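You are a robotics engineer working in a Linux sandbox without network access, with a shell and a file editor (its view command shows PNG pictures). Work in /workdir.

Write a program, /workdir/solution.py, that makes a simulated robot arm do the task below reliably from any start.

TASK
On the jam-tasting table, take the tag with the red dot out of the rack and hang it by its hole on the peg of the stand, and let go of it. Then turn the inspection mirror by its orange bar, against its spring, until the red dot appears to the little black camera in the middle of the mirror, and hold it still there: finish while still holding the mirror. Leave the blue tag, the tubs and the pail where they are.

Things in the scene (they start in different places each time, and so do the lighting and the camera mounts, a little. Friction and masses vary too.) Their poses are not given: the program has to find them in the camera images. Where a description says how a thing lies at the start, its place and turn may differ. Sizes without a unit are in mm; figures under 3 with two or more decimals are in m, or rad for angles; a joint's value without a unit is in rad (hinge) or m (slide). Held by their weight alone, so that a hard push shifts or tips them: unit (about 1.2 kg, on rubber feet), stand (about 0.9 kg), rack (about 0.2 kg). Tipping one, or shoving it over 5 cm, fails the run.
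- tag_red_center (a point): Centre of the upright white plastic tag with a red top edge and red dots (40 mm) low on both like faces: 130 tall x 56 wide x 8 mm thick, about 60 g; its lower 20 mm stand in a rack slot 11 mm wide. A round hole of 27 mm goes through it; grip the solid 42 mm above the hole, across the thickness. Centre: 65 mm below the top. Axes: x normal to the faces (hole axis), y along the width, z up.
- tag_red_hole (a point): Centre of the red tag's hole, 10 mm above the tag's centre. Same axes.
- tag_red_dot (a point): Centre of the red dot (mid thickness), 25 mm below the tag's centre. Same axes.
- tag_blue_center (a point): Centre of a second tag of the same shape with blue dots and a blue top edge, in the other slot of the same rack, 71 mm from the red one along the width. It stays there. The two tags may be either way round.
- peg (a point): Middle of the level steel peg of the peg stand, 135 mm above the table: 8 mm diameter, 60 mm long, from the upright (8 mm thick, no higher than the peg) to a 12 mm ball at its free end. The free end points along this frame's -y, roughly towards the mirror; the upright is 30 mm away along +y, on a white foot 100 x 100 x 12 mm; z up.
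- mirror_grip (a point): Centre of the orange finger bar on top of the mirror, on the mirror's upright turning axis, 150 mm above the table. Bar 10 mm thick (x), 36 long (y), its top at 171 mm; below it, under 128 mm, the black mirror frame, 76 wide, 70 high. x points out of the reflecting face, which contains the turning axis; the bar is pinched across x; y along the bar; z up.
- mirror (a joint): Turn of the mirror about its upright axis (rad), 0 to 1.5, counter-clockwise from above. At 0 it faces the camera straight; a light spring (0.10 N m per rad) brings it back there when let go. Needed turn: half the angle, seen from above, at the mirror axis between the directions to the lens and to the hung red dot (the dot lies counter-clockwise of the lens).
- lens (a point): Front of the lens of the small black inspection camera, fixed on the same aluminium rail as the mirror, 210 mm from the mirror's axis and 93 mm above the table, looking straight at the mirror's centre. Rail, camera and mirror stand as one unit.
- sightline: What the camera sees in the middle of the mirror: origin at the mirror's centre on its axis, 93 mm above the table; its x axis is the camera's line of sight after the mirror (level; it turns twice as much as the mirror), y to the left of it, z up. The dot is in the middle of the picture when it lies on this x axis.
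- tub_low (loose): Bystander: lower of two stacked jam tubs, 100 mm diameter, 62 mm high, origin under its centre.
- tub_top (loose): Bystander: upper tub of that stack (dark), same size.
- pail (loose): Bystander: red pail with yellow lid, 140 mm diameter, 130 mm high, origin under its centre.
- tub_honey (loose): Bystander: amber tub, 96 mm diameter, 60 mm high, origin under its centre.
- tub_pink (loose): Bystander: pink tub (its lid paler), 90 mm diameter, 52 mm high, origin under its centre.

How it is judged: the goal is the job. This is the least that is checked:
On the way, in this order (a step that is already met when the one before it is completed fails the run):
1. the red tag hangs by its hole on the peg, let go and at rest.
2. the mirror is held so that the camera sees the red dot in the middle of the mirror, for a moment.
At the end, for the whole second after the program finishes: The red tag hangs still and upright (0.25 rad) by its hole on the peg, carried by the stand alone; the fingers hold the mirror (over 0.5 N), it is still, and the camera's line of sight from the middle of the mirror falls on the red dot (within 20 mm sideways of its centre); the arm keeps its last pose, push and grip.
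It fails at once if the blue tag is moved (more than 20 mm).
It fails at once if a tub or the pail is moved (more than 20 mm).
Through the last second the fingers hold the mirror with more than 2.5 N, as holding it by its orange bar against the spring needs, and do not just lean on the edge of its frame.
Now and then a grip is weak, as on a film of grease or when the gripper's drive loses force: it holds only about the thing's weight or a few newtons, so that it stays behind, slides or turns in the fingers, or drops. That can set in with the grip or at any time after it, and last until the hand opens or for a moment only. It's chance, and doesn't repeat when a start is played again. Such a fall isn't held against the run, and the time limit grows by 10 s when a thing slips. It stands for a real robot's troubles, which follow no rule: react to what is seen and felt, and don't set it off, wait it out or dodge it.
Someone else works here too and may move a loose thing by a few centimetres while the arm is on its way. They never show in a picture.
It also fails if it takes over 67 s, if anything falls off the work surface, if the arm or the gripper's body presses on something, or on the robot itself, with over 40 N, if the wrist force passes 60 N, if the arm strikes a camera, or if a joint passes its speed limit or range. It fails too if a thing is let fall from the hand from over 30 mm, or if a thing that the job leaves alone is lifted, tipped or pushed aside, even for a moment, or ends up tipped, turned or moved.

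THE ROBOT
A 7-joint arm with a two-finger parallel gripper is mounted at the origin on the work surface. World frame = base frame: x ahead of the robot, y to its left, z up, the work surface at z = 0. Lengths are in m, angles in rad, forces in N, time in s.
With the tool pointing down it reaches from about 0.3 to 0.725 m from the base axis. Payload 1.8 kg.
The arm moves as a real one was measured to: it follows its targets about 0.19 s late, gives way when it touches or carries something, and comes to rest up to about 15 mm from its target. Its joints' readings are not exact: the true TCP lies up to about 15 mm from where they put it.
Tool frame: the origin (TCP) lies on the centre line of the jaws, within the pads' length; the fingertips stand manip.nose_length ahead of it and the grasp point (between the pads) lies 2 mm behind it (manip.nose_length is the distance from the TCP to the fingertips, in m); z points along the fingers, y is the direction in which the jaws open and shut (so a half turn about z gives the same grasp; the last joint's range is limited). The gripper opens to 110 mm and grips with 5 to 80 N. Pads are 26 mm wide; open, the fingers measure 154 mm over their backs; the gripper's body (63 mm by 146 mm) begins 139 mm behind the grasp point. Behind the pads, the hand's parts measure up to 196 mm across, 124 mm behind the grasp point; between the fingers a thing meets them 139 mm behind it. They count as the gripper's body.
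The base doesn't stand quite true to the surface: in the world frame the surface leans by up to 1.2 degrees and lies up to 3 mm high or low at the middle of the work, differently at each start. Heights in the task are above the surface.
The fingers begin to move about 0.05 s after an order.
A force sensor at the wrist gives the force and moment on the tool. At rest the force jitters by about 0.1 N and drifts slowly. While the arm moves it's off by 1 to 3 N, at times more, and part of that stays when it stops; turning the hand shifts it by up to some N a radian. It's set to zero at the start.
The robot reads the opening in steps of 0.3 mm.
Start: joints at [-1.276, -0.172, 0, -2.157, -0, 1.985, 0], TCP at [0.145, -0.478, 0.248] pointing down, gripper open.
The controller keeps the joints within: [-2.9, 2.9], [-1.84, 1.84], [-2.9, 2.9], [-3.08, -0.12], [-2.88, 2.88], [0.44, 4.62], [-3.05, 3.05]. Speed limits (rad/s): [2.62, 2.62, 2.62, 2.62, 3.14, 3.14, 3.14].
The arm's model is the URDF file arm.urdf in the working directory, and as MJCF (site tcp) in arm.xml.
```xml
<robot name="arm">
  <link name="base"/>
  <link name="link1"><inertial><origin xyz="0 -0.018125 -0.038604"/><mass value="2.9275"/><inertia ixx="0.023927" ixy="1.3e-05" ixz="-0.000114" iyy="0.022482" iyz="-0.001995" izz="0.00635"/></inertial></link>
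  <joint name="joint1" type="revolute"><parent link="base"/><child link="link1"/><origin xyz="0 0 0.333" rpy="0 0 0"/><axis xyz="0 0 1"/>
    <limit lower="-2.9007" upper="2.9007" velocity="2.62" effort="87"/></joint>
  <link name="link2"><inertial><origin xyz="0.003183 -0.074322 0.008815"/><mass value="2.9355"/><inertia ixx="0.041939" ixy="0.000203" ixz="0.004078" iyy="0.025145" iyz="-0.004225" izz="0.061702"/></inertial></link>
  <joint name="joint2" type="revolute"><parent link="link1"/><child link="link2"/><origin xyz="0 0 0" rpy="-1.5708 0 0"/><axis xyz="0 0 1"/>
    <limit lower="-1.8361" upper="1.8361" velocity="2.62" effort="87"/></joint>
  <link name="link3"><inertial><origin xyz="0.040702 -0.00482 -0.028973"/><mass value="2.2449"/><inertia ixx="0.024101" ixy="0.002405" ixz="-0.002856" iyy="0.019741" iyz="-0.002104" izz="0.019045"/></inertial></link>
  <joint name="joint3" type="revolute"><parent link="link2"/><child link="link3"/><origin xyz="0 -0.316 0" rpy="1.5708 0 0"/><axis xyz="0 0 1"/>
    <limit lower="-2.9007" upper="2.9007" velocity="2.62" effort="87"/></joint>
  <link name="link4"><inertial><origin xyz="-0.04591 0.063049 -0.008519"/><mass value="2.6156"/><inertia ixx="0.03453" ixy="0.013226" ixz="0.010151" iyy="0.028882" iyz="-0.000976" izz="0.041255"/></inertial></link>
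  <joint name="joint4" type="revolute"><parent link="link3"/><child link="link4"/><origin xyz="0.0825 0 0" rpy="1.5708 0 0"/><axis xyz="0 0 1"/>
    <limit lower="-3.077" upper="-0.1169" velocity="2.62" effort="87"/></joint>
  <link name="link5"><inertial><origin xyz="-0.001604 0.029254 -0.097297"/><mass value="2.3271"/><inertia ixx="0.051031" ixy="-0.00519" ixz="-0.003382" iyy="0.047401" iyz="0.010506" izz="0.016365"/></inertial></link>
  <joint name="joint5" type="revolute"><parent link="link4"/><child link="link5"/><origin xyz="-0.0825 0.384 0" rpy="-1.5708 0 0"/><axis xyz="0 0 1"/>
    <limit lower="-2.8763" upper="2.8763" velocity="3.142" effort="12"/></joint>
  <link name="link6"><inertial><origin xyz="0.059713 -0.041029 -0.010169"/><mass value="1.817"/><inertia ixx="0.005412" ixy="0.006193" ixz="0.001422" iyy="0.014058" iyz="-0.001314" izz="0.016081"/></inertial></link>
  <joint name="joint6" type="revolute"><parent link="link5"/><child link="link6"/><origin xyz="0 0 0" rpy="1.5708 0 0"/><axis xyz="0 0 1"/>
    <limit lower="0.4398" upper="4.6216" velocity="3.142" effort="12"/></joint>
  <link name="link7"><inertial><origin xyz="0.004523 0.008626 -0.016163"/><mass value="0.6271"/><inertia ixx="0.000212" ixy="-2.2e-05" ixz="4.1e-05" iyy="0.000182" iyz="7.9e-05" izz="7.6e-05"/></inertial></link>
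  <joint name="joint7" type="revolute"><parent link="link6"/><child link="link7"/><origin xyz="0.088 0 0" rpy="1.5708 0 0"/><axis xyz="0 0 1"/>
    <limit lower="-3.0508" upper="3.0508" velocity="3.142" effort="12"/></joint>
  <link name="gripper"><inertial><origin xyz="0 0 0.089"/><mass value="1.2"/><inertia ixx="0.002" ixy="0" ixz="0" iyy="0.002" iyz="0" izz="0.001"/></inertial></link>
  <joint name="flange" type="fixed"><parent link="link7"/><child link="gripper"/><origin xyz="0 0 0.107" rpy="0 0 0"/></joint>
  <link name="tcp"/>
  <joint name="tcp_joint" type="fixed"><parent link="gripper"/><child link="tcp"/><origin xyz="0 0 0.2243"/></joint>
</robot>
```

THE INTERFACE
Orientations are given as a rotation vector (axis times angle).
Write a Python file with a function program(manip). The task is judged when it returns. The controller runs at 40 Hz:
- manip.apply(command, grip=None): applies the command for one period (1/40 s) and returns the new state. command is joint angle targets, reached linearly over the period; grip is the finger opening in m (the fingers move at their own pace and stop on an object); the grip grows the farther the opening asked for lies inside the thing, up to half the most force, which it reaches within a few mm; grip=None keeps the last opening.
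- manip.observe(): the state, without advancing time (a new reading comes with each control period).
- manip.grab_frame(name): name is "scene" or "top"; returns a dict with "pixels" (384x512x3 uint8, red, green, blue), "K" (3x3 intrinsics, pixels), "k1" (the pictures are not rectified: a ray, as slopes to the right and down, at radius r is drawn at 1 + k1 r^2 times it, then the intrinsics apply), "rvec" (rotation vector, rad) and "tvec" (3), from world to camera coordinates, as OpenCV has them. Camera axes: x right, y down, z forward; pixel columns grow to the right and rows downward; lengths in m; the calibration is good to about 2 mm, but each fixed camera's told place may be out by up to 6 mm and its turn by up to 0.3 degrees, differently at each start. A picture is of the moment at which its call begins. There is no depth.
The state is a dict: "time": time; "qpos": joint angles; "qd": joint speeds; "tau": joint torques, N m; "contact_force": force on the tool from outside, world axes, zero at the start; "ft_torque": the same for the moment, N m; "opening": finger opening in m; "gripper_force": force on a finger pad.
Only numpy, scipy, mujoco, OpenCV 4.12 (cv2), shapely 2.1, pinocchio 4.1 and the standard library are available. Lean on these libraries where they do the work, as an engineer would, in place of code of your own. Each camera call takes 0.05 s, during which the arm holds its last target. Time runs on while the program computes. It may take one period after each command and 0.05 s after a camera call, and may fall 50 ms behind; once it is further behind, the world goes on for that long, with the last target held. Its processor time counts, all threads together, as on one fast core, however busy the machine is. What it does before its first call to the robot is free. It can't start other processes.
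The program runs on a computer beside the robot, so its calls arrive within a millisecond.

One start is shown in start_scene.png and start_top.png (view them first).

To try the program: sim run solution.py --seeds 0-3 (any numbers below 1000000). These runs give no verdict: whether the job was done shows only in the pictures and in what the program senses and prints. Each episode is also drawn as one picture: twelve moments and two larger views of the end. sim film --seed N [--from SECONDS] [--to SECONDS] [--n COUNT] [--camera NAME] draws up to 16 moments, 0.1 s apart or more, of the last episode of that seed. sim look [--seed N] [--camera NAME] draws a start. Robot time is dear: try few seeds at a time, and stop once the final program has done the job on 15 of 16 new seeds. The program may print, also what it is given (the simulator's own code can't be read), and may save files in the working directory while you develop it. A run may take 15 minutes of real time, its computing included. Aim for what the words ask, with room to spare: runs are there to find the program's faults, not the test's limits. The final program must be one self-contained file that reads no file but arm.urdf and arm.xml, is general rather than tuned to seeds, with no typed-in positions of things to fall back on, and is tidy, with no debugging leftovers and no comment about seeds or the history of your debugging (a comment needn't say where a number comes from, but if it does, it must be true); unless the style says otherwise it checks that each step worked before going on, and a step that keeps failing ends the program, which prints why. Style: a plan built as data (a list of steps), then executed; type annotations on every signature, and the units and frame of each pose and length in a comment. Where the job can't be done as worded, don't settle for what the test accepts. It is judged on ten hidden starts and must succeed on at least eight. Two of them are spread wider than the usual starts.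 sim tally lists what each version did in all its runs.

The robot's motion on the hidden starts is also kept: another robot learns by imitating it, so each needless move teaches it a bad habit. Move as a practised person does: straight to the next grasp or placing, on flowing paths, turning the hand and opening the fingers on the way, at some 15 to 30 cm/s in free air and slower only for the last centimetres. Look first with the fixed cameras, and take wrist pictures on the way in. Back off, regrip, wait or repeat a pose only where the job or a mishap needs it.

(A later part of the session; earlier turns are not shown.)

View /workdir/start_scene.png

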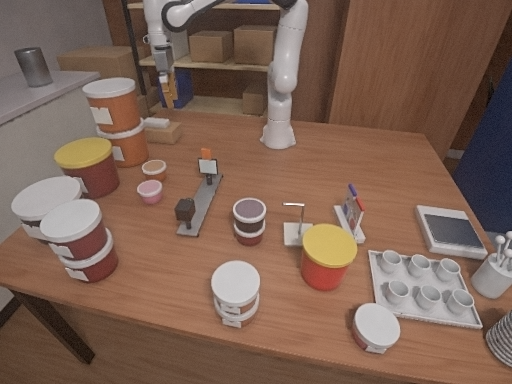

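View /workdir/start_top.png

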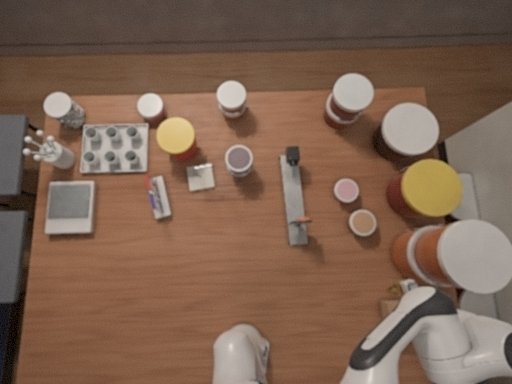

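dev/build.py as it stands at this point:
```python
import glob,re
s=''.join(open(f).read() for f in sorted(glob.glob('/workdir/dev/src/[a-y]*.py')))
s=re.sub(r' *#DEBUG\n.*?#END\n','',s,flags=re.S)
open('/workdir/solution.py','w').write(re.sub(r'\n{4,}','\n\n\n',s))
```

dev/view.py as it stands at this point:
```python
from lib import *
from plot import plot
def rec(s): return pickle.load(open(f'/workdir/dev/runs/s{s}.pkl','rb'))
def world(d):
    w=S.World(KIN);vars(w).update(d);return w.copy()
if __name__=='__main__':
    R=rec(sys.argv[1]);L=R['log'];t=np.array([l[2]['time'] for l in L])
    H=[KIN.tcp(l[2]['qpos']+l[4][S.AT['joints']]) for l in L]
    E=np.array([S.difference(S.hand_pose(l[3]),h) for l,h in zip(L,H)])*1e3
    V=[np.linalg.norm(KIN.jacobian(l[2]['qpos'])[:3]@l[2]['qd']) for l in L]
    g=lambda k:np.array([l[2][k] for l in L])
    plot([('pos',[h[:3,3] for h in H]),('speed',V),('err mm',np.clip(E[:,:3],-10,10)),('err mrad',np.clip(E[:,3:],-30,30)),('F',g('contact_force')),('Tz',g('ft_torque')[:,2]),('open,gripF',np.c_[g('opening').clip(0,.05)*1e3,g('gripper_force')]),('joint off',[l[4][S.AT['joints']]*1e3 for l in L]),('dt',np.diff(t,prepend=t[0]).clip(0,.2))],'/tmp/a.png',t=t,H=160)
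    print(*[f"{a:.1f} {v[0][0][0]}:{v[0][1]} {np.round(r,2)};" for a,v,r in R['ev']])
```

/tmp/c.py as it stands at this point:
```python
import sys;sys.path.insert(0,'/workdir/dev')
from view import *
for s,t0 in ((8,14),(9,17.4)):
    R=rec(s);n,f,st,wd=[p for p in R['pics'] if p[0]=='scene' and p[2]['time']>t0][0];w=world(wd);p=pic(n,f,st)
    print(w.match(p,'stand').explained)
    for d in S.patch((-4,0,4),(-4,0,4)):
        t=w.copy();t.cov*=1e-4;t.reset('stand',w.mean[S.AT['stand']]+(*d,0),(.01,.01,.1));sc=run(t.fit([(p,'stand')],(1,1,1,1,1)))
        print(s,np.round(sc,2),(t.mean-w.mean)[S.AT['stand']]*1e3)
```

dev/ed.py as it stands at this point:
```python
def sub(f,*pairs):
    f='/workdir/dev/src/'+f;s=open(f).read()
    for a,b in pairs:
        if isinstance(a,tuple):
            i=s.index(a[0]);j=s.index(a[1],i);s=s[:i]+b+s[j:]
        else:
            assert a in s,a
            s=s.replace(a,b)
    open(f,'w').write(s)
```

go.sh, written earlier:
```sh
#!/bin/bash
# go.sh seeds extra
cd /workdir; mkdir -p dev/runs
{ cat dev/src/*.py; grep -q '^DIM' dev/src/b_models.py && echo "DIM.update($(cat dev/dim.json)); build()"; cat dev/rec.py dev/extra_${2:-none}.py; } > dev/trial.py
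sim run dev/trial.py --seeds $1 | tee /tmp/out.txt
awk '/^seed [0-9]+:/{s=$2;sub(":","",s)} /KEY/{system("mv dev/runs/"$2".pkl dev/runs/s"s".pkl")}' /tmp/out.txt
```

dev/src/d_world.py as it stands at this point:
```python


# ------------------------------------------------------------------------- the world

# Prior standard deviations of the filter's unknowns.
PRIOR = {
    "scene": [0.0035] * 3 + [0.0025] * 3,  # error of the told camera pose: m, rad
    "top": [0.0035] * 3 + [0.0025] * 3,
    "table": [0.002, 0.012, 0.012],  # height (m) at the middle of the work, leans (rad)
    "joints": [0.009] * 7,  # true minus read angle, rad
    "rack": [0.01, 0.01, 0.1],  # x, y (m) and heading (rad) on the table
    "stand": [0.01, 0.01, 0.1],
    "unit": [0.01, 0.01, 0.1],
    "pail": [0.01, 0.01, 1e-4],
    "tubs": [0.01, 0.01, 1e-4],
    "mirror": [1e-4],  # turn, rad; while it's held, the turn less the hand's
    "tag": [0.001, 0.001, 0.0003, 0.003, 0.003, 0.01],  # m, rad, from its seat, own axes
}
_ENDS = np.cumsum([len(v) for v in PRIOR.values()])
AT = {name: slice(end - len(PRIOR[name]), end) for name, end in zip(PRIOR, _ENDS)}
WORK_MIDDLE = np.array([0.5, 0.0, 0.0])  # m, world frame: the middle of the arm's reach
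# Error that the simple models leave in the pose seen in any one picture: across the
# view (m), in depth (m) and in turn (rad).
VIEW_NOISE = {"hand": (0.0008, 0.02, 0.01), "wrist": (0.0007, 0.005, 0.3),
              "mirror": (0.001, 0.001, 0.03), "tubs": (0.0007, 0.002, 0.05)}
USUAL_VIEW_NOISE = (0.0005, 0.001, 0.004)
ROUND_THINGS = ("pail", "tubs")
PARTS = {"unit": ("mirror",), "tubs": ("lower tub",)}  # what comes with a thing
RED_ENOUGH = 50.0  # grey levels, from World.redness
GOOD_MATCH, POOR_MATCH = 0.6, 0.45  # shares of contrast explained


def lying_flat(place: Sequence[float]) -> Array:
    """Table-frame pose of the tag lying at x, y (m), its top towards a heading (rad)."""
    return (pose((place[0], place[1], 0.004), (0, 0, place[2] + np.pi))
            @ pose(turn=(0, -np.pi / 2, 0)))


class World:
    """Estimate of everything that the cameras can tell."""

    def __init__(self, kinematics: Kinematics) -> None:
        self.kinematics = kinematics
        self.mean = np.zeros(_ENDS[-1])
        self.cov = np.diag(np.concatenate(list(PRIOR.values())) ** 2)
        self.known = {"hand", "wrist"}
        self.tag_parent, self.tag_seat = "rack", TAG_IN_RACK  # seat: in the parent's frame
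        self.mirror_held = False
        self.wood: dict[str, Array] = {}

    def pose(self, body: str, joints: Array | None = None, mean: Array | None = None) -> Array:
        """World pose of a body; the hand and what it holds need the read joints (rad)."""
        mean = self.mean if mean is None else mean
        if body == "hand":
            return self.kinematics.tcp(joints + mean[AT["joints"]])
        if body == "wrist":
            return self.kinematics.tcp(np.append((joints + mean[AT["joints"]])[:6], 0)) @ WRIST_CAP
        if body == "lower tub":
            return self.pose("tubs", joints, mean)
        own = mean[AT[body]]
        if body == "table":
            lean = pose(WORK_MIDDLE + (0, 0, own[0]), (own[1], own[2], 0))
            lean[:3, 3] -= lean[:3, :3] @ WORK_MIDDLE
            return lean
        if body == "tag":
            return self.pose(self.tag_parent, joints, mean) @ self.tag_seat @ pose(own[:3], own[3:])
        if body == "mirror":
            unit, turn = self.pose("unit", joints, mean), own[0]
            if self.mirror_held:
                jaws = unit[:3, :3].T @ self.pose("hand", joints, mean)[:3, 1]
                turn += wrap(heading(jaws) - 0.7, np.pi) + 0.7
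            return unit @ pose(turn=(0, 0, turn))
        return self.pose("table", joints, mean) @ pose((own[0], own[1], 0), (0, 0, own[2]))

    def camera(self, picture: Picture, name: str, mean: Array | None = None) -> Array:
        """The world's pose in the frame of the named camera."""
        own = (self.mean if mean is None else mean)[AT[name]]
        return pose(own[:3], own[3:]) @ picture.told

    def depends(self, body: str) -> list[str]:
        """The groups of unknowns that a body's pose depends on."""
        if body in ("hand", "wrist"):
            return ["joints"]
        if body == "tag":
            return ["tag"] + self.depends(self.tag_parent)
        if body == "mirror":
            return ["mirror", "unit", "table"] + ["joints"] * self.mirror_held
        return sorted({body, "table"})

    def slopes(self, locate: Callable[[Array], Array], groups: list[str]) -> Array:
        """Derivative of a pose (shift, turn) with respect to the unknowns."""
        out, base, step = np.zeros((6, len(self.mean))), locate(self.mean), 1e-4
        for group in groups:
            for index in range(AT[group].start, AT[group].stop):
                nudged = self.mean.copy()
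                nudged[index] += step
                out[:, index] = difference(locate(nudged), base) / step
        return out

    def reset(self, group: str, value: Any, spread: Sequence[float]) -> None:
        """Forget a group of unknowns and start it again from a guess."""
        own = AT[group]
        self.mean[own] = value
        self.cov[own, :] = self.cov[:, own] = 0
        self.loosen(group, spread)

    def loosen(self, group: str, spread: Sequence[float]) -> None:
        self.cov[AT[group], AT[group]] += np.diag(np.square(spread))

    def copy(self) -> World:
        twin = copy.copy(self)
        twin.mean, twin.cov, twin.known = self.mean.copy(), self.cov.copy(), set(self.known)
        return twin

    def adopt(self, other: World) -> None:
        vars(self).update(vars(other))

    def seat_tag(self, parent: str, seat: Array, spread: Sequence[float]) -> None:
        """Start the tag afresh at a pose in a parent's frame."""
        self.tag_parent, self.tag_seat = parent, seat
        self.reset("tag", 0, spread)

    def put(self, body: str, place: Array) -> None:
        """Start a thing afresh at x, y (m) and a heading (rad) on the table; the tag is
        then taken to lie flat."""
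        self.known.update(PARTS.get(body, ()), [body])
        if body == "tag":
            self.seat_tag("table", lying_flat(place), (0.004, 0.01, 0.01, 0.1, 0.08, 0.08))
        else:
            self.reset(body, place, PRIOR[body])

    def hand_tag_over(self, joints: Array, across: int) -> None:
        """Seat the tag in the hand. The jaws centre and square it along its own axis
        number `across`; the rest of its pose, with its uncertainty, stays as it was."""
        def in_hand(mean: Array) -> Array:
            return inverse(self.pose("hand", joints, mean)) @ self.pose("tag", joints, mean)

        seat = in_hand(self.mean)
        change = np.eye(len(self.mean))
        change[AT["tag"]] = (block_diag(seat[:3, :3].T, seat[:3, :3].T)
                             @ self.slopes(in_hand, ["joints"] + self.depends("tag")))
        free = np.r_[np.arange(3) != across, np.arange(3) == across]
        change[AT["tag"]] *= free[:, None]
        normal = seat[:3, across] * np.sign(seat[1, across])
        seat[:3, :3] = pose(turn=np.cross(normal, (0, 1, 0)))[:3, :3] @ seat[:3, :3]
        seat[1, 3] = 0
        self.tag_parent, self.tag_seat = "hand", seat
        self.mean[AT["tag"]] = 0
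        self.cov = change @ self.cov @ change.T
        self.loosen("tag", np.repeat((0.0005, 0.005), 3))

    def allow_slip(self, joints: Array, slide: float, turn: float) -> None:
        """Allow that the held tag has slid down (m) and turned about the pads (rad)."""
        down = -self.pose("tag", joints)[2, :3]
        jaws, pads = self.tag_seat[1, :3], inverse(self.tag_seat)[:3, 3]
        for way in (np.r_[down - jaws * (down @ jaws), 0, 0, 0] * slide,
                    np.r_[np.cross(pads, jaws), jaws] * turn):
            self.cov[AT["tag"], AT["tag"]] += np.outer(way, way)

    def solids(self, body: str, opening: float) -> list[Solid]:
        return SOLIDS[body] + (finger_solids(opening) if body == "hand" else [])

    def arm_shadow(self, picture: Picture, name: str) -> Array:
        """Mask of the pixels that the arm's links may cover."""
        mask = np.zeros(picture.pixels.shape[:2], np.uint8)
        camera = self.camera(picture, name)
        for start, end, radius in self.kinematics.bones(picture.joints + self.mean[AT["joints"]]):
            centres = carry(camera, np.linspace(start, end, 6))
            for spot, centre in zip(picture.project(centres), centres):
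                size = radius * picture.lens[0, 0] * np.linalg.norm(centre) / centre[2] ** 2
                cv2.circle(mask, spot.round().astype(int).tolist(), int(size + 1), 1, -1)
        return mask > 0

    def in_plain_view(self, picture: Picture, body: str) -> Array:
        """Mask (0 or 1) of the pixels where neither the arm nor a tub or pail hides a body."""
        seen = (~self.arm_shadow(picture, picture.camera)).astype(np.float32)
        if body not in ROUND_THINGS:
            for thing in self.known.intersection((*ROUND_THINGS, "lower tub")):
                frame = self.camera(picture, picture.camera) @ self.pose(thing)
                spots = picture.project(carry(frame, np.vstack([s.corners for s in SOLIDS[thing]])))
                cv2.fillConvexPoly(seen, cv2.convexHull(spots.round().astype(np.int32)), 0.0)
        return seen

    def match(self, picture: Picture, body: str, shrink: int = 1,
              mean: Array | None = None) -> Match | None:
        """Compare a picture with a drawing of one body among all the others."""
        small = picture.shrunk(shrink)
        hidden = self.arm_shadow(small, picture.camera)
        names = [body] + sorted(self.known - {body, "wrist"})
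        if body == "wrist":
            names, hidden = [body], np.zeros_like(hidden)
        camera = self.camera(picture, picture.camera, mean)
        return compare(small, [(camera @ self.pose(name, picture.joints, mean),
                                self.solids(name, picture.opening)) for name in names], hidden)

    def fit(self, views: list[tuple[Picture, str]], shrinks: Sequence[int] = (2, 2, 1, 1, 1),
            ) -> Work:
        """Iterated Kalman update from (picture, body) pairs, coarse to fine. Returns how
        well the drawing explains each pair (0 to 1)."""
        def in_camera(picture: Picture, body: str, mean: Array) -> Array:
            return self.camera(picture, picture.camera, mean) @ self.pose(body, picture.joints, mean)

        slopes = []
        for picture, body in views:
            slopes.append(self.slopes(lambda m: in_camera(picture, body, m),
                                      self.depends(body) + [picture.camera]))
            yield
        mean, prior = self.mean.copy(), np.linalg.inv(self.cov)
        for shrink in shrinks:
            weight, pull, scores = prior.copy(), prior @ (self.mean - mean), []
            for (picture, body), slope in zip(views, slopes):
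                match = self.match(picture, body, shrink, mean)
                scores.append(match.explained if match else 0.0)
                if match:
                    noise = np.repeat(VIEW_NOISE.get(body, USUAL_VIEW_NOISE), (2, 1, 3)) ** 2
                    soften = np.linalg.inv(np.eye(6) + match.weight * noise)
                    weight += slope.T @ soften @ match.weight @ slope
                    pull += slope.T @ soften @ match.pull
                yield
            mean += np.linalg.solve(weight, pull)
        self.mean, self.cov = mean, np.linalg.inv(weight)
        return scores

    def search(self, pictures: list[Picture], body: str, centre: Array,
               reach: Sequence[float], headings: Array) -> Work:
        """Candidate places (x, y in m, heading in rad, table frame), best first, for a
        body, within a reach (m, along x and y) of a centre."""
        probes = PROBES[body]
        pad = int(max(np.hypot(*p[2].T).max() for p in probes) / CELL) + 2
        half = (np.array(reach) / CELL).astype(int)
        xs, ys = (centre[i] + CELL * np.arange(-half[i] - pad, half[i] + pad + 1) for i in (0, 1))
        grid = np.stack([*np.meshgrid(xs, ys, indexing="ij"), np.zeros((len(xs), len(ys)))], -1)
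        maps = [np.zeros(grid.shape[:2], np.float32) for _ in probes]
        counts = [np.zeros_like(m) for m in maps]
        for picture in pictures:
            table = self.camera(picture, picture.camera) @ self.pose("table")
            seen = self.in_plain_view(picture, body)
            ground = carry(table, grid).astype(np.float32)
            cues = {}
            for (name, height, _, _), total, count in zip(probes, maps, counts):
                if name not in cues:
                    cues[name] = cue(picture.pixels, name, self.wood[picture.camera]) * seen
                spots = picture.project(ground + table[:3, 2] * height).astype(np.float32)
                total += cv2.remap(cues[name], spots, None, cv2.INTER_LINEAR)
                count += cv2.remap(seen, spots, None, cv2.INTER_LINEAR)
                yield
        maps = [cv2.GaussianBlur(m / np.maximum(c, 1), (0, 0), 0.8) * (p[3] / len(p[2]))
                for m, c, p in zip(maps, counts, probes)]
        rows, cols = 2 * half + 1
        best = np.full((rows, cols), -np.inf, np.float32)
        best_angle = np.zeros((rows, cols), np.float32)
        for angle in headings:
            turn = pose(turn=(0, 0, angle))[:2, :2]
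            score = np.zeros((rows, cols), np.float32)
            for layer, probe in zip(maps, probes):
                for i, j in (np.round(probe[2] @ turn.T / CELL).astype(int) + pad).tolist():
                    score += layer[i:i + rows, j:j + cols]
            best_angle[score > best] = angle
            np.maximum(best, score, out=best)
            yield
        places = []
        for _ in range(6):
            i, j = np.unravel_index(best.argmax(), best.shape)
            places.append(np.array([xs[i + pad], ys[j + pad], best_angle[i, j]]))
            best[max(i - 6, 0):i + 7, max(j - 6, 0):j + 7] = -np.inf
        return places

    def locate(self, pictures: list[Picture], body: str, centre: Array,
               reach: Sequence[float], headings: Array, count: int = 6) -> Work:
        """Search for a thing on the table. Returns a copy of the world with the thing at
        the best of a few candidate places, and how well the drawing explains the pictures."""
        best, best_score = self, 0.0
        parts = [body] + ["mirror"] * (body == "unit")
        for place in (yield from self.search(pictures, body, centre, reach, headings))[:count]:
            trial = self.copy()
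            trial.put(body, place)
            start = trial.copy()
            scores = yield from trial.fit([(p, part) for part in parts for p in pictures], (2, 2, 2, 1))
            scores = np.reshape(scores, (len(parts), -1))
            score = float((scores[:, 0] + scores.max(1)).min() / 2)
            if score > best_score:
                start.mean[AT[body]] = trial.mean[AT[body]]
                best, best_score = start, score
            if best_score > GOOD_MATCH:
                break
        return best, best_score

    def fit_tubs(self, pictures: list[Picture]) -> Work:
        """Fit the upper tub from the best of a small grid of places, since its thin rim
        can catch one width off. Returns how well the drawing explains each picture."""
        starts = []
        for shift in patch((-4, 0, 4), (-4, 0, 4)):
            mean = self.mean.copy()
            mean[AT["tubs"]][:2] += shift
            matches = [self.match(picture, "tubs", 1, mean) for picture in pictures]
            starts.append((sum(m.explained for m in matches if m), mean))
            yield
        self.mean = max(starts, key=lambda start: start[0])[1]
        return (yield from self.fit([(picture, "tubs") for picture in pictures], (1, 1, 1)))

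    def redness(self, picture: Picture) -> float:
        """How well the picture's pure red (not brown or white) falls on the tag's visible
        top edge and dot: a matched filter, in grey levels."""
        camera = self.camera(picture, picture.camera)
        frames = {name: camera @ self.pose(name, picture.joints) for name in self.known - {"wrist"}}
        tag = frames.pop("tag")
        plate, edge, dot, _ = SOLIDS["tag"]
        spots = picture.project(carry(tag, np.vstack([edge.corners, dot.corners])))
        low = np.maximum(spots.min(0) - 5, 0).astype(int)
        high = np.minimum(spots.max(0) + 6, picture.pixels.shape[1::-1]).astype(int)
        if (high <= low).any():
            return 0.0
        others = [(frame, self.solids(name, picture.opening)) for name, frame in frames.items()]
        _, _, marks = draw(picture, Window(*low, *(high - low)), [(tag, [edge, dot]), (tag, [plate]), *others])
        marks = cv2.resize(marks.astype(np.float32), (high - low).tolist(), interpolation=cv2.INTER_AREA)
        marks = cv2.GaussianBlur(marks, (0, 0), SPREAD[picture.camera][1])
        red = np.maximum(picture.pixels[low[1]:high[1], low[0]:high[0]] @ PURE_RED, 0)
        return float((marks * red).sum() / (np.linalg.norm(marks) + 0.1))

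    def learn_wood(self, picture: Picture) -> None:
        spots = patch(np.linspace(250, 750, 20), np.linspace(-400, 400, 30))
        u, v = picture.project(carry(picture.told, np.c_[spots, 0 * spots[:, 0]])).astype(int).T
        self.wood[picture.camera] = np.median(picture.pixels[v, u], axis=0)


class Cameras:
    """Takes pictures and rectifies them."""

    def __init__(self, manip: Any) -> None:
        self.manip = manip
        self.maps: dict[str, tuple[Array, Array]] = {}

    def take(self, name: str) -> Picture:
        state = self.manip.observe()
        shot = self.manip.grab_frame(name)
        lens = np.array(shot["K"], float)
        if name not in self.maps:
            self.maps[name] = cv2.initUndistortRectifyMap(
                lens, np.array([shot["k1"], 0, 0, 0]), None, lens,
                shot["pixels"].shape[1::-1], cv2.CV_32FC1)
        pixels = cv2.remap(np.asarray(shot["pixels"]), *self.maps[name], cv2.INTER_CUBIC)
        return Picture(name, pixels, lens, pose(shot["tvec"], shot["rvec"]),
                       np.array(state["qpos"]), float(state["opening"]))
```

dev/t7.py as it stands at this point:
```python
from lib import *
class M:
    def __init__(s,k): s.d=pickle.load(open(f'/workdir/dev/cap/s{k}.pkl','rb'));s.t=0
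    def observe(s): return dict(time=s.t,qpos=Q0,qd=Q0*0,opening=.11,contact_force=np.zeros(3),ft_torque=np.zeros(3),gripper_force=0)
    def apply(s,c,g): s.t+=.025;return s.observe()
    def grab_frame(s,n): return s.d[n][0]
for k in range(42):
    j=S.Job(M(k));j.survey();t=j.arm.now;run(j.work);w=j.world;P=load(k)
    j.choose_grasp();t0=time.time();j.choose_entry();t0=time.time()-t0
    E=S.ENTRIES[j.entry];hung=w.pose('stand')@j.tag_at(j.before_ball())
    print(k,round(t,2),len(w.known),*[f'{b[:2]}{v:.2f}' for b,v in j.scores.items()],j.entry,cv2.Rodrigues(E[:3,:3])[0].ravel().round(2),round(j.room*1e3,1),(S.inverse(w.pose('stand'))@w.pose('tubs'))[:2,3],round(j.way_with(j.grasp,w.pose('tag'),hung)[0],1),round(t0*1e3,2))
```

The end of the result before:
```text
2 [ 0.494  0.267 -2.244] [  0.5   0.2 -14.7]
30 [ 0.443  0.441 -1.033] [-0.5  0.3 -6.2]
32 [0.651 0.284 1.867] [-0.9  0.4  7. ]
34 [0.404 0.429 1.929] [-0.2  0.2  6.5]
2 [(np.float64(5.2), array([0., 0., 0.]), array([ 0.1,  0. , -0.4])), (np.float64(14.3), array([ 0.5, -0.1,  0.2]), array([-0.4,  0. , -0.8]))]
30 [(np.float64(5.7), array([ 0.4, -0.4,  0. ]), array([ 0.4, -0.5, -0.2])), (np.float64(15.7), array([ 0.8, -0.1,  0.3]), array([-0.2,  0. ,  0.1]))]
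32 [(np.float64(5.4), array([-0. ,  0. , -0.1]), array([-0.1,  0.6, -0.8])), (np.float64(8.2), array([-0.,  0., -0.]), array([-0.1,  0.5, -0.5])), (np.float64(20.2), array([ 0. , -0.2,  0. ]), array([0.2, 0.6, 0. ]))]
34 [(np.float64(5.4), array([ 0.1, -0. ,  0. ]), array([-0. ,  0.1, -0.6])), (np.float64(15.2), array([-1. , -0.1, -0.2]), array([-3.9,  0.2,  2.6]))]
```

```bash
cd /workdir; python dev/build.py; cat > dev/lint.py <<'E'
import ast,re,collections
s=open('/workdir/solution.py').read();t=ast.parse(s)
for i,l in enumerate(s.split('\n'),1):
    if len(l)>104: print('long',i,len(l),l.strip()[:70])
c=collections.Counter(re.findall(r'[A-Za-z_]\w*',s))
for n in ast.walk(t):
    if isinstance(n,ast.FunctionDef):
        if n.returns is None or any(a.annotation is None and a.arg!='self' for a in n.args.args): print('anno',n.name)
        if c[n.name]<2: print('unused',n.name)
        st={x.id for x in ast.walk(n) if isinstance(x,ast.Name) and isinstance(x.ctx,ast.Store)};ld={x.id for x in ast.walk(n) if isinstance(x,ast.Name) and isinstance(x.ctx,ast.Load)}
        if st-ld-{'_'}: print('unusedvar',n.name,st-ld)
    if isinstance(n,ast.Name) and isinstance(n.ctx,ast.Store) and c[n.id]<2: print('unused',n.id)
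    if isinstance(n,ast.alias) and c[n.asname or n.name]<2: print('import',n.name)
import builtins
defs={n.id for n in ast.walk(t) if isinstance(n,ast.Name) and isinstance(n.ctx,ast.Store)}|{n.name for n in ast.walk(t) if isinstance(n,(ast.FunctionDef,ast.ClassDef,ast.ExceptHandler))}|{n.arg for n in ast.walk(t) if isinstance(n,ast.arg)}|{n.asname or n.name for n in ast.walk(t) if isinstance(n,ast.alias)}|set(dir(builtins))
print({n.id for n in ast.walk(t) if isinstance(n,ast.Name)}-defs)
at={n.attr for n in ast.walk(t) if isinstance(n,ast.Attribute) and isinstance(n.value,ast.Name) and n.value.id in('self','job','Job','arm','world')}
print(at-defs-{n.attr for n in ast.walk(t) if isinstance(n,ast.Attribute) and isinstance(n.ctx,ast.Store)})
E
python dev/lint.py; dev/go.sh 100-103
```

```text
long 391 105 slope = np.stack([tiles(cv2.filter2D(cover, -1, k))[keep] @ local for 
long 464 110 value = np.minimum((0.95 - total / wood.sum()) / 0.2, 1.7 - 2.2 * np.a
long 781 111 _, _, marks = draw(picture, Window(*low, *(high - low)), [(tag, [edge,
long 782 105 marks = cv2.resize(marks.astype(np.float32), (high - low).tolist(), in
long 915 106 span = max(np.linalg.norm((end - start)[:3]) / 0.27, np.abs(end - star
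long 1196 113 found = yield from trial.fit_tubs(pictures) if body == "tubs" else tri
long 1220 108 for slide, turn in itertools.product(np.arange(-0.008, 0.033, 0.008), 
long 1360 105 trial, score = self.finish(world.locate(pictures, body, WORK_MIDDLE, (
long 1437 105 bearings = np.linspace(heading(world.pose("unit")[:3, 3]), heading(wor
long 1459 117 for grasp in self.width_grasps(tag, (0, 0.3, -0.3, 0.6, -0.6), (0, 0.0
long 1548 108 self.move(lambda: self.peg_aim(self.before_ball(0.088)), NEAR_SPEED, -
long 1590 111 self.world.seat_tag("stand", trial.tag_seat @ pose(shift, trial.mean[A
long 1809 105 lying, score = yield from world.locate(pictures, "tag", WORK_MIDDLE, (
unused program
import annotations
unusedvar search {'total', '_', 'count'}
{'__file__'}
set()
seed 100: ran (18.0 s)
  peaks (forces smoothed over 0.04 s; joint_speed as a share of its limit): {'wrist_N': 5.01, 'joint_speed': 0.35}
  printed:
    Done at 16.7 s: the tag hangs and the mirror is held on its dot
    KEY 1133354
seed 101: ran (18.92 s)
  peaks (forces smoothed over 0.04 s; joint_speed as a share of its limit): {'wrist_N': 6.5, 'joint_speed': 0.34}
  printed:
    5.6 s, lift the tag: the grip on the tag is weak
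    Done at 17.6 s: the tag hangs and the mirror is held on its dot
    KEY 1654089
seed 102: ran (17.92 s)
  peaks (forces smoothed over 0.04 s; joint_speed as a share of its limit): {'wrist_N': 5.08, 'joint_speed': 0.33}; upsets: ['stand was moved 26 mm at 3.2 s']
  printed:
    Done at 16.6 s: the tag hangs and the mirror is held on its dot
    KEY 1202385
seed 103: ran (2.75 s)
  peaks (forces smoothed over 0.04 s; joint_speed as a share of its limit): {'wrist_N': 0.05, 'joint_speed': 0.0}
  printed:
    0.7 s, survey the table: the red tag isn't seen in the rack
    1.4 s, survey the table: the red tag isn't seen in the rack
    Giving up: 'survey the table' failed 2 times
    KEY 1359343
seed 100 drawn, picture: /workdir/pics/film_77_100.png
seed 101 drawn, picture: /workdir/pics/film_77_101.png
seed 102 drawn, picture: /workdir/pics/film_77_102.png
seed 103 drawn, picture: /workdir/pics/film_77_103.png
4 run
```

```bash
cd /workdir/dev; cat > /tmp/c.py <<'E'
import sys;sys.path.insert(0,'/workdir/dev')
from view import *
R=rec(103);P=[pic(n,f,st) for n,f,st,_ in R['pics'][:2]];w=world(R['pics'][2][3])
print(w.known,[w.redness(p) for p in P],[w.mean[S.AT[b]] for b in('rack','stand','unit')],*[f"{v[0][1]} {np.round(r,2)};" for a,v,r in R['ev'][:14]])
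S.DEBUG=[]
for b in('rack','tag'):
  for p in P: print(w.match(p,b).explained)
T=[show(x,254) for x in S.DEBUG]
cv2.imwrite('/tmp/a.png',np.vstack([np.hstack([p.pixels[...,::-1] for p in P]),np.hstack(T)]))
E
OMP_NUM_THREADS=1 python /tmp/c.py
```

View /tmp/a.png

```text
{'stand', 'lower tub', 'mirror', 'unit', 'rack', 'wrist', 'tubs', 'tag', 'hand', 'pail'} [34.632965695969375, 21.088009528210844] [array([ 0.409, -0.339,  1.716]), array([0.63 , 0.068, 0.074]), array([ 0.395, -0.343,  0.145])] pail [0.74 0.86]; tubs [0.74 0.66]; unit [0.65 0.8  0.65 0.78]; rack [0.43 0.73]; rack [0.57 0.7 ]; stand [0.67 0.91]; pail [0.74 0.87]; tubs [0.85 0.64]; unit [0.63 0.79 0.61 0.74]; rack [0.45 0.75]; rack [0.54 0.69]; stand [0.67 0.91];
0.5494552889787196
0.7258917458470544
0.4527336196030668
0.6452094472567802
```

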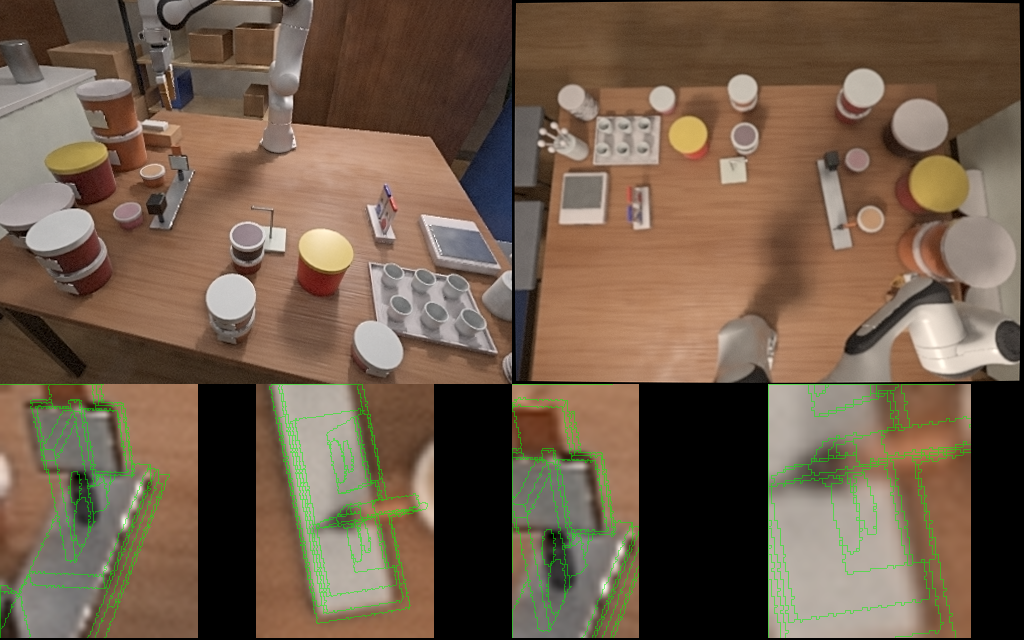

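```bash
cd /workdir/dev; cat cap.py; cat > /tmp/e.py <<'E'
import sys;sys.path.insert(0,'/workdir/dev')
from ed import sub
sub('d_world.py',
('''        places = []
        for _ in range(6):''','''        for other in self.known.intersection(PROBES) - {body, "tag"}:  # things don't overlap
            local = carry(inverse(self.pose(other)) @ self.pose("table"), grid[pad:-pad, pad:-pad])
            foot = SOLIDS[other][0].corners[:, :2]
            best[((local[..., :2] > foot.min(0)) & (local[..., :2] < foot.max(0))).all(-1)] = -np.inf
        places = []
        for _ in range(6):'''),
('if best_score > GOOD_MATCH:','if best_score > SURE_MATCH:'),
('GOOD_MATCH, POOR_MATCH = 0.6, 0.45','SURE_MATCH, GOOD_MATCH, POOR_MATCH = 0.7, 0.6, 0.45'))
E
python /tmp/e.py
python - <<'E'
import pickle
R=pickle.load(open('/workdir/dev/runs/s103.pkl','rb'))
pickle.dump({n:[f] for n,f,_,_ in R['pics'][:2]},open('/workdir/dev/cap/s103.pkl','wb'))
E
cat > t8.py <<'E'
exec(open('/workdir/dev/t7.py').read().split('for k in range')[0])
log=[]
_s=S.World.search
def s(self,P,b,*a):
    r=yield from _s(self,P,b,*a);log.append((b,r));return r
S.World.search=s
for f in sorted(glob.glob('/workdir/dev/cap/s*.pkl'),key=lambda f:int(f.split('/s')[-1][:-4])):
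    k=int(f.split('/s')[-1][:-4])
    if k<int(sys.argv[1]): continue
    log.clear();j=S.Job(M(k));j.survey();t=j.arm.now;run(j.work);w=j.world;j.choose_entry()
    rk=[int(np.argmin([np.hypot(*(p-w.mean[S.AT[b]])[:2]) for p in r])) for b,r in log]
    print(k,round(t,2),len(w.known),j.tag_in_rack,rk,*[f'{b[:2]}{v:.2f}' for b,v in j.scores.items()],j.entry,round(j.room*1e3),*[w.mean[S.AT[b]].round(2) for b in('rack','stand','unit')],[int(w.redness(p)) for p in load(k)])
E
OMP_NUM_THREADS=1 python t8.py 0
```

```text
import pickle
def program(manip):
    d={n:[manip.grab_frame(n)] for n in ('scene','top')}
    k=int(abs(d['scene'][0]['tvec'][0])*1e7);print('KEY',k)
    pickle.dump(d,open(f'/workdir/dev/cap/{k}.pkl','wb'))
0 0.7 10 True [0, 0, 0, 0, 0] mi0.70 ra0.70 st0.75 ta0.76 un0.62 tu0.84 0 1000 [ 0.42  0.43 -1.5 ] [0.5  0.23 0.11] [ 0.49 -0.31 -0.2 ] [515, 456]
1 0.7 10 True [0, 0, 0, 0, 0] mi0.74 ra0.77 st0.71 ta0.78 un0.71 tu0.83 0 1000 [0.43 0.37 1.92] [ 0.6   0.2  -0.04] [ 0.44 -0.27  0.18] [543, 385]
2 0.48 10 True [0, 0, 0, 0, 0] mi0.78 ra0.79 st0.75 ta0.86 un0.79 tu0.85 0 24 [ 0.49  0.27 -2.24] [ 0.66  0.16 -0.22] [ 0.41 -0.2  -0.16] [717, 355]
3 0.48 10 True [0, 0, 0, 0, 0] mi0.79 ra0.86 st0.71 ta0.81 un0.74 tu0.89 0 1000 [0.62 0.27 1.47] [ 0.58  0.05 -0.18] [ 0.38 -0.19  0.04] [514, 293]
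4 0.75 10 True [0, 0, 0, 0, 0] mi0.78 ra0.79 st0.68 ta0.75 un0.78 tu0.84 0 1000 [0.6  0.22 1.69] [ 0.51  0.07 -0.17] [ 0.56 -0.13 -0.17] [467, 326]
5 0.48 10 True [0, 0, 0, 0, 0] mi0.73 ra0.80 st0.73 ta0.86 un0.69 tu0.82 0 1000 [ 0.47  0.29 -2.24] [ 0.59  0.01 -0.23] [ 0.45 -0.14 -0.09] [636, 381]
6 0.7 10 True [0, 0, 0, 0, 0] mi0.74 ra0.75 st0.70 ta0.79 un0.73 tu0.73 0 1000 [ 0.47  0.36 -1.23] [ 0.69  0.04 -0.09] [ 0.4  -0.18 -0.05] [559, 356]
7 0.7 10 True [0, 0, 0, 0, 0] mi0.79 ra0.76 st0.75 ta0.63 un0.75 tu0.92 0 44 [0.44 0.33 1.53] [0.62 0.16 0.17] [ 0.42 -0.2  -0.1 ] [398, 415]
8 0.48 10 True [0, 0, 0, 0, 0] mi0.80 ra0.77 st0.71 ta0.79 un0.81 tu0.86 0 1000 [0.46 0.27 1.29] [ 0.58  0.12 -0.07] [ 0.43 -0.14  0.11] [291, 259]
9 0.5 10 True [0, 0, 0, 0, 0] mi0.80 ra0.83 st0.76 ta0.82 un0.73 tu0.86 0 1000 [ 0.49  0.27 -2.24] [0.44 0.07 0.21] [ 0.43 -0.25  0.11] [678, 378]
10 0.7 10 True [0, 0, 0, 0, 0] mi0.69 ra0.62 st0.74 ta0.63 un0.68 tu0.85 0 1000 [0.52 0.33 1.51] [0.44 0.03 0.17] [ 0.52 -0.23 -0.15] [445, 382]
11 0.53 10 True [0, 0, 0, 0, 0] mi0.71 ra0.76 st0.73 ta0.76 un0.74 tu0.81 0 1000 [0.44 0.25 1.96] [ 0.45  0.1  -0.18] [ 0.46 -0.16 -0.18] [428, 170]
12 0.53 10 True [0, 0, 0, 0, 0] mi0.72 ra0.78 st0.75 ta0.87 un0.75 tu0.83 0 1000 [ 0.45  0.45 -1.33] [ 0.5   0.05 -0.2 ] [ 0.47 -0.13 -0.13] [899, 478]
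13 0.75 10 True [0, 0, 0, 0, 0] mi0.74 ra0.78 st0.66 ta0.77 un0.74 tu0.84 0 1000 [ 0.52  0.3  -1.38] [ 0.53  0.07 -0.25] [ 0.52 -0.07 -0.1 ] [607, 313]
14 0.78 10 True [0, 0, 0, 1, 0] mi0.77 ra0.75 st0.74 ta0.73 un0.73 tu0.64 0 1000 [ 0.64  0.27 -2.31] [0.61 0.05 0.11] [ 0.48 -0.32  0.15] [10, 86]
15 0.53 10 True [0, 0, 0, 0, 0] mi0.70 ra0.78 st0.69 ta0.86 un0.72 tu0.90 0 40 [0.39 0.43 1.95] [ 0.65  0.16 -0.08] [ 0.51 -0.09 -0.18] [827, 419]
16 0.48 10 True [0, 0, 0, 0, 0] mi0.72 ra0.77 st0.74 ta0.80 un0.76 tu0.88 0 1000 [ 0.44  0.24 -1.17] [0.47 0.01 0.17] [ 0.47 -0.17 -0.06] [695, 356]
17 0.48 10 True [0, 0, 0, 0, 0] mi0.75 ra0.78 st0.74 ta0.71 un0.76 tu0.87 0 1000 [0.46 0.25 1.74] [0.58 0.07 0.06] [ 0.44 -0.29 -0.05] [386, 313]
18 0.48 10 True [0, 0, 0, 0, 0] mi0.69 ra0.73 st0.68 ta0.72 un0.69 tu0.85 0 1000 [0.57 0.26 1.51] [0.61 0.14 0.05] [ 0.46 -0.25 -0.17] [389, 267]
19 0.48 10 True [0, 0, 0, 0, 0] mi0.70 ra0.79 st0.78 ta0.85 un0.77 tu0.86 0 1000 [0.39 0.25 1.73] [0.51 0.14 0.02] [ 0.42 -0.12 -0.17] [463, 346]
20 0.73 10 True [0, 0, 0, 0, 0] mi0.73 ra0.79 st0.73 ta0.80 un0.67 tu0.70 0 1000 [ 0.48  0.21 -2.07] [0.63 0.01 0.24] [ 0.45 -0.25  0.01] [527, 397]
21 0.73 10 True [0, 0, 0, 0, 0] mi0.79 ra0.78 st0.74 ta0.81 un0.74 tu0.88 0 1000 [ 0.44  0.37 -0.91] [ 0.43  0.05 -0.19] [ 0.5  -0.1  -0.16] [842, 334]
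22 0.48 10 True [0, 0, 0, 0, 0] mi0.82 ra0.78 st0.72 ta0.79 un0.76 tu0.86 0 1000 [0.46 0.26 1.31] [0.45 0.1  0.17] [ 0.45 -0.28  0.06] [439, 443]
23 0.73 10 True [0, 0, 0, 0, 0] mi0.83 ra0.75 st0.71 ta0.76 un0.77 tu0.80 0 1000 [ 0.6   0.29 -2.08] [ 0.48  0.11 -0.15] [ 0.45 -0.17 -0.16] [553, 346]
24 0.7 10 True [0, 0, 0, 0, 0] mi0.78 ra0.80 st0.76 ta0.76 un0.72 tu0.85 0 1000 [ 0.49  0.31 -1.97] [ 0.44  0.18 -0.21] [ 0.43 -0.27  0.  ] [521, 357]
25 0.5 10 True [0, 0, 0, 0, 0] mi0.74 ra0.79 st0.66 ta0.87 un0.69 tu0.84 0 1000 [0.42 0.23 1.82] [0.47 0.02 0.15] [ 0.43 -0.16 -0.06] [465, 303]
26 0.73 10 True [0, 0, 0, 0, 0] mi0.79 ra0.72 st0.70 ta0.66 un0.71 tu0.79 0 1000 [0.57 0.24 1.52] [ 0.6   0.12 -0.17] [ 0.51 -0.15  0.09] [432, 310]
27 0.55 10 True [0, 0, 0, 0, 0] mi0.81 ra0.77 st0.70 ta0.73 un0.76 tu0.91 0 1000 [ 0.41  0.25 -1.75] [ 0.68  0.02 -0.15] [ 0.54 -0.11 -0.07] [420, 397]
28 0.73 10 True [0, 0, 0, 0, 0] mi0.79 ra0.79 st0.71 ta0.76 un0.70 tu0.82 0 74 [ 0.46  0.28 -1.39] [0.59 0.15 0.23] [ 0.46 -0.11 -0.19] [560, 307]
29 0.7 10 True [0, 0, 0, 0, 0] mi0.79 ra0.79 st0.76 ta0.83 un0.78 tu0.83 0 1000 [0.39 0.23 1.24] [ 0.5   0.07 -0.06] [ 0.42 -0.21 -0.09] [415, 346]
30 0.48 10 True [0, 0, 0, 0, 0] mi0.80 ra0.80 st0.73 ta0.86 un0.77 tu0.85 32 25 [ 0.44  0.44 -1.03] [ 0.65  0.11 -0.19] [ 0.39 -0.18  0.04] [1075, 448]
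31 0.48 10 True [0, 0, 0, 0, 0] mi0.81 ra0.79 st0.56 ta0.78 un0.77 tu0.87 0 1000 [0.63 0.24 1.66] [ 0.49  0.11 -0.15] [ 0.53 -0.18 -0.01] [473, 372]
32 0.93 10 True [0, 0, 0, 0, 0] mi0.77 ra0.74 st0.70 ta0.76 un0.79 tu0.81 43 16 [0.65 0.29 1.87] [0.62 0.1  0.08] [ 0.4  -0.27 -0.07] [727, 380]
33 0.53 10 True [0, 0, 0, 0, 0] mi0.70 ra0.78 st0.74 ta0.78 un0.69 tu0.87 0 1000 [0.52 0.38 0.96] [0.6  0.1  0.02] [ 0.4  -0.25 -0.1 ] [389, 440]
34 0.5 10 True [0, 0, 0, 0, 0] mi0.83 ra0.81 st0.71 ta0.83 un0.73 tu0.85 0 37 [0.4  0.43 1.93] [0.63 0.09 0.21] [ 0.42 -0.21  0.06] [682, 398]
35 0.73 10 True [0, 0, 0, 0, 0] mi0.80 ra0.77 st0.77 ta0.70 un0.80 tu0.63 0 1000 [0.62 0.28 1.05] [0.56 0.05 0.21] [ 0.49 -0.13  0.18] [586, 414]
36 0.48 10 True [0, 0, 0, 0, 0] mi0.80 ra0.84 st0.70 ta0.82 un0.76 tu0.91 0 1000 [ 0.47  0.35 -1.69] [0.52 0.11 0.19] [ 0.39 -0.31 -0.04] [517, 432]
37 0.7 10 True [0, 0, 0, 0, 0] mi0.77 ra0.86 st0.68 ta0.89 un0.76 tu0.86 0 1000 [ 0.54  0.19 -1.85] [ 0.48  0.04 -0.22] [ 0.44 -0.14  0.08] [376, 382]
38 0.73 10 True [0, 0, 0, 0, 0] mi0.76 ra0.74 st0.73 ta0.79 un0.71 tu0.89 0 1000 [0.56 0.22 0.83] [ 0.52 -0.02 -0.01] [ 0.41 -0.29  0.05] [585, 295]
39 0.5 10 True [0, 0, 0, 0, 0] mi0.75 ra0.81 st0.69 ta0.88 un0.74 tu0.91 0 1000 [0.47 0.45 2.09] [ 0.6   0.14 -0.14] [ 0.46 -0.16 -0.08] [868, 401]
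40 0.73 10 True [0, 0, 0, 0, 0] mi0.72 ra0.73 st0.75 ta0.73 un0.68 tu0.87 0 1000 [ 0.48  0.4  -1.84] [ 0.48  0.24 -0.09] [ 0.48 -0.28 -0.18] [566, 456]
41 0.5 10 True [0, 0, 0, 0, 0] mi0.81 ra0.84 st0.82 ta0.82 un0.76 tu0.84 0 1000 [ 0.59  0.25 -1.21] [0.53 0.09 0.04] [ 0.5  -0.21  0.13] [734, 352]
103 0.75 10 True [0, 0, 0, 0, 0] mi0.68 ra0.49 st0.64 ta0.51 un0.65 tu0.84 0 1000 [ 0.48  0.43 -1.48] [0.63 0.07 0.07] [ 0.39 -0.34  0.14] [538, 470]
```

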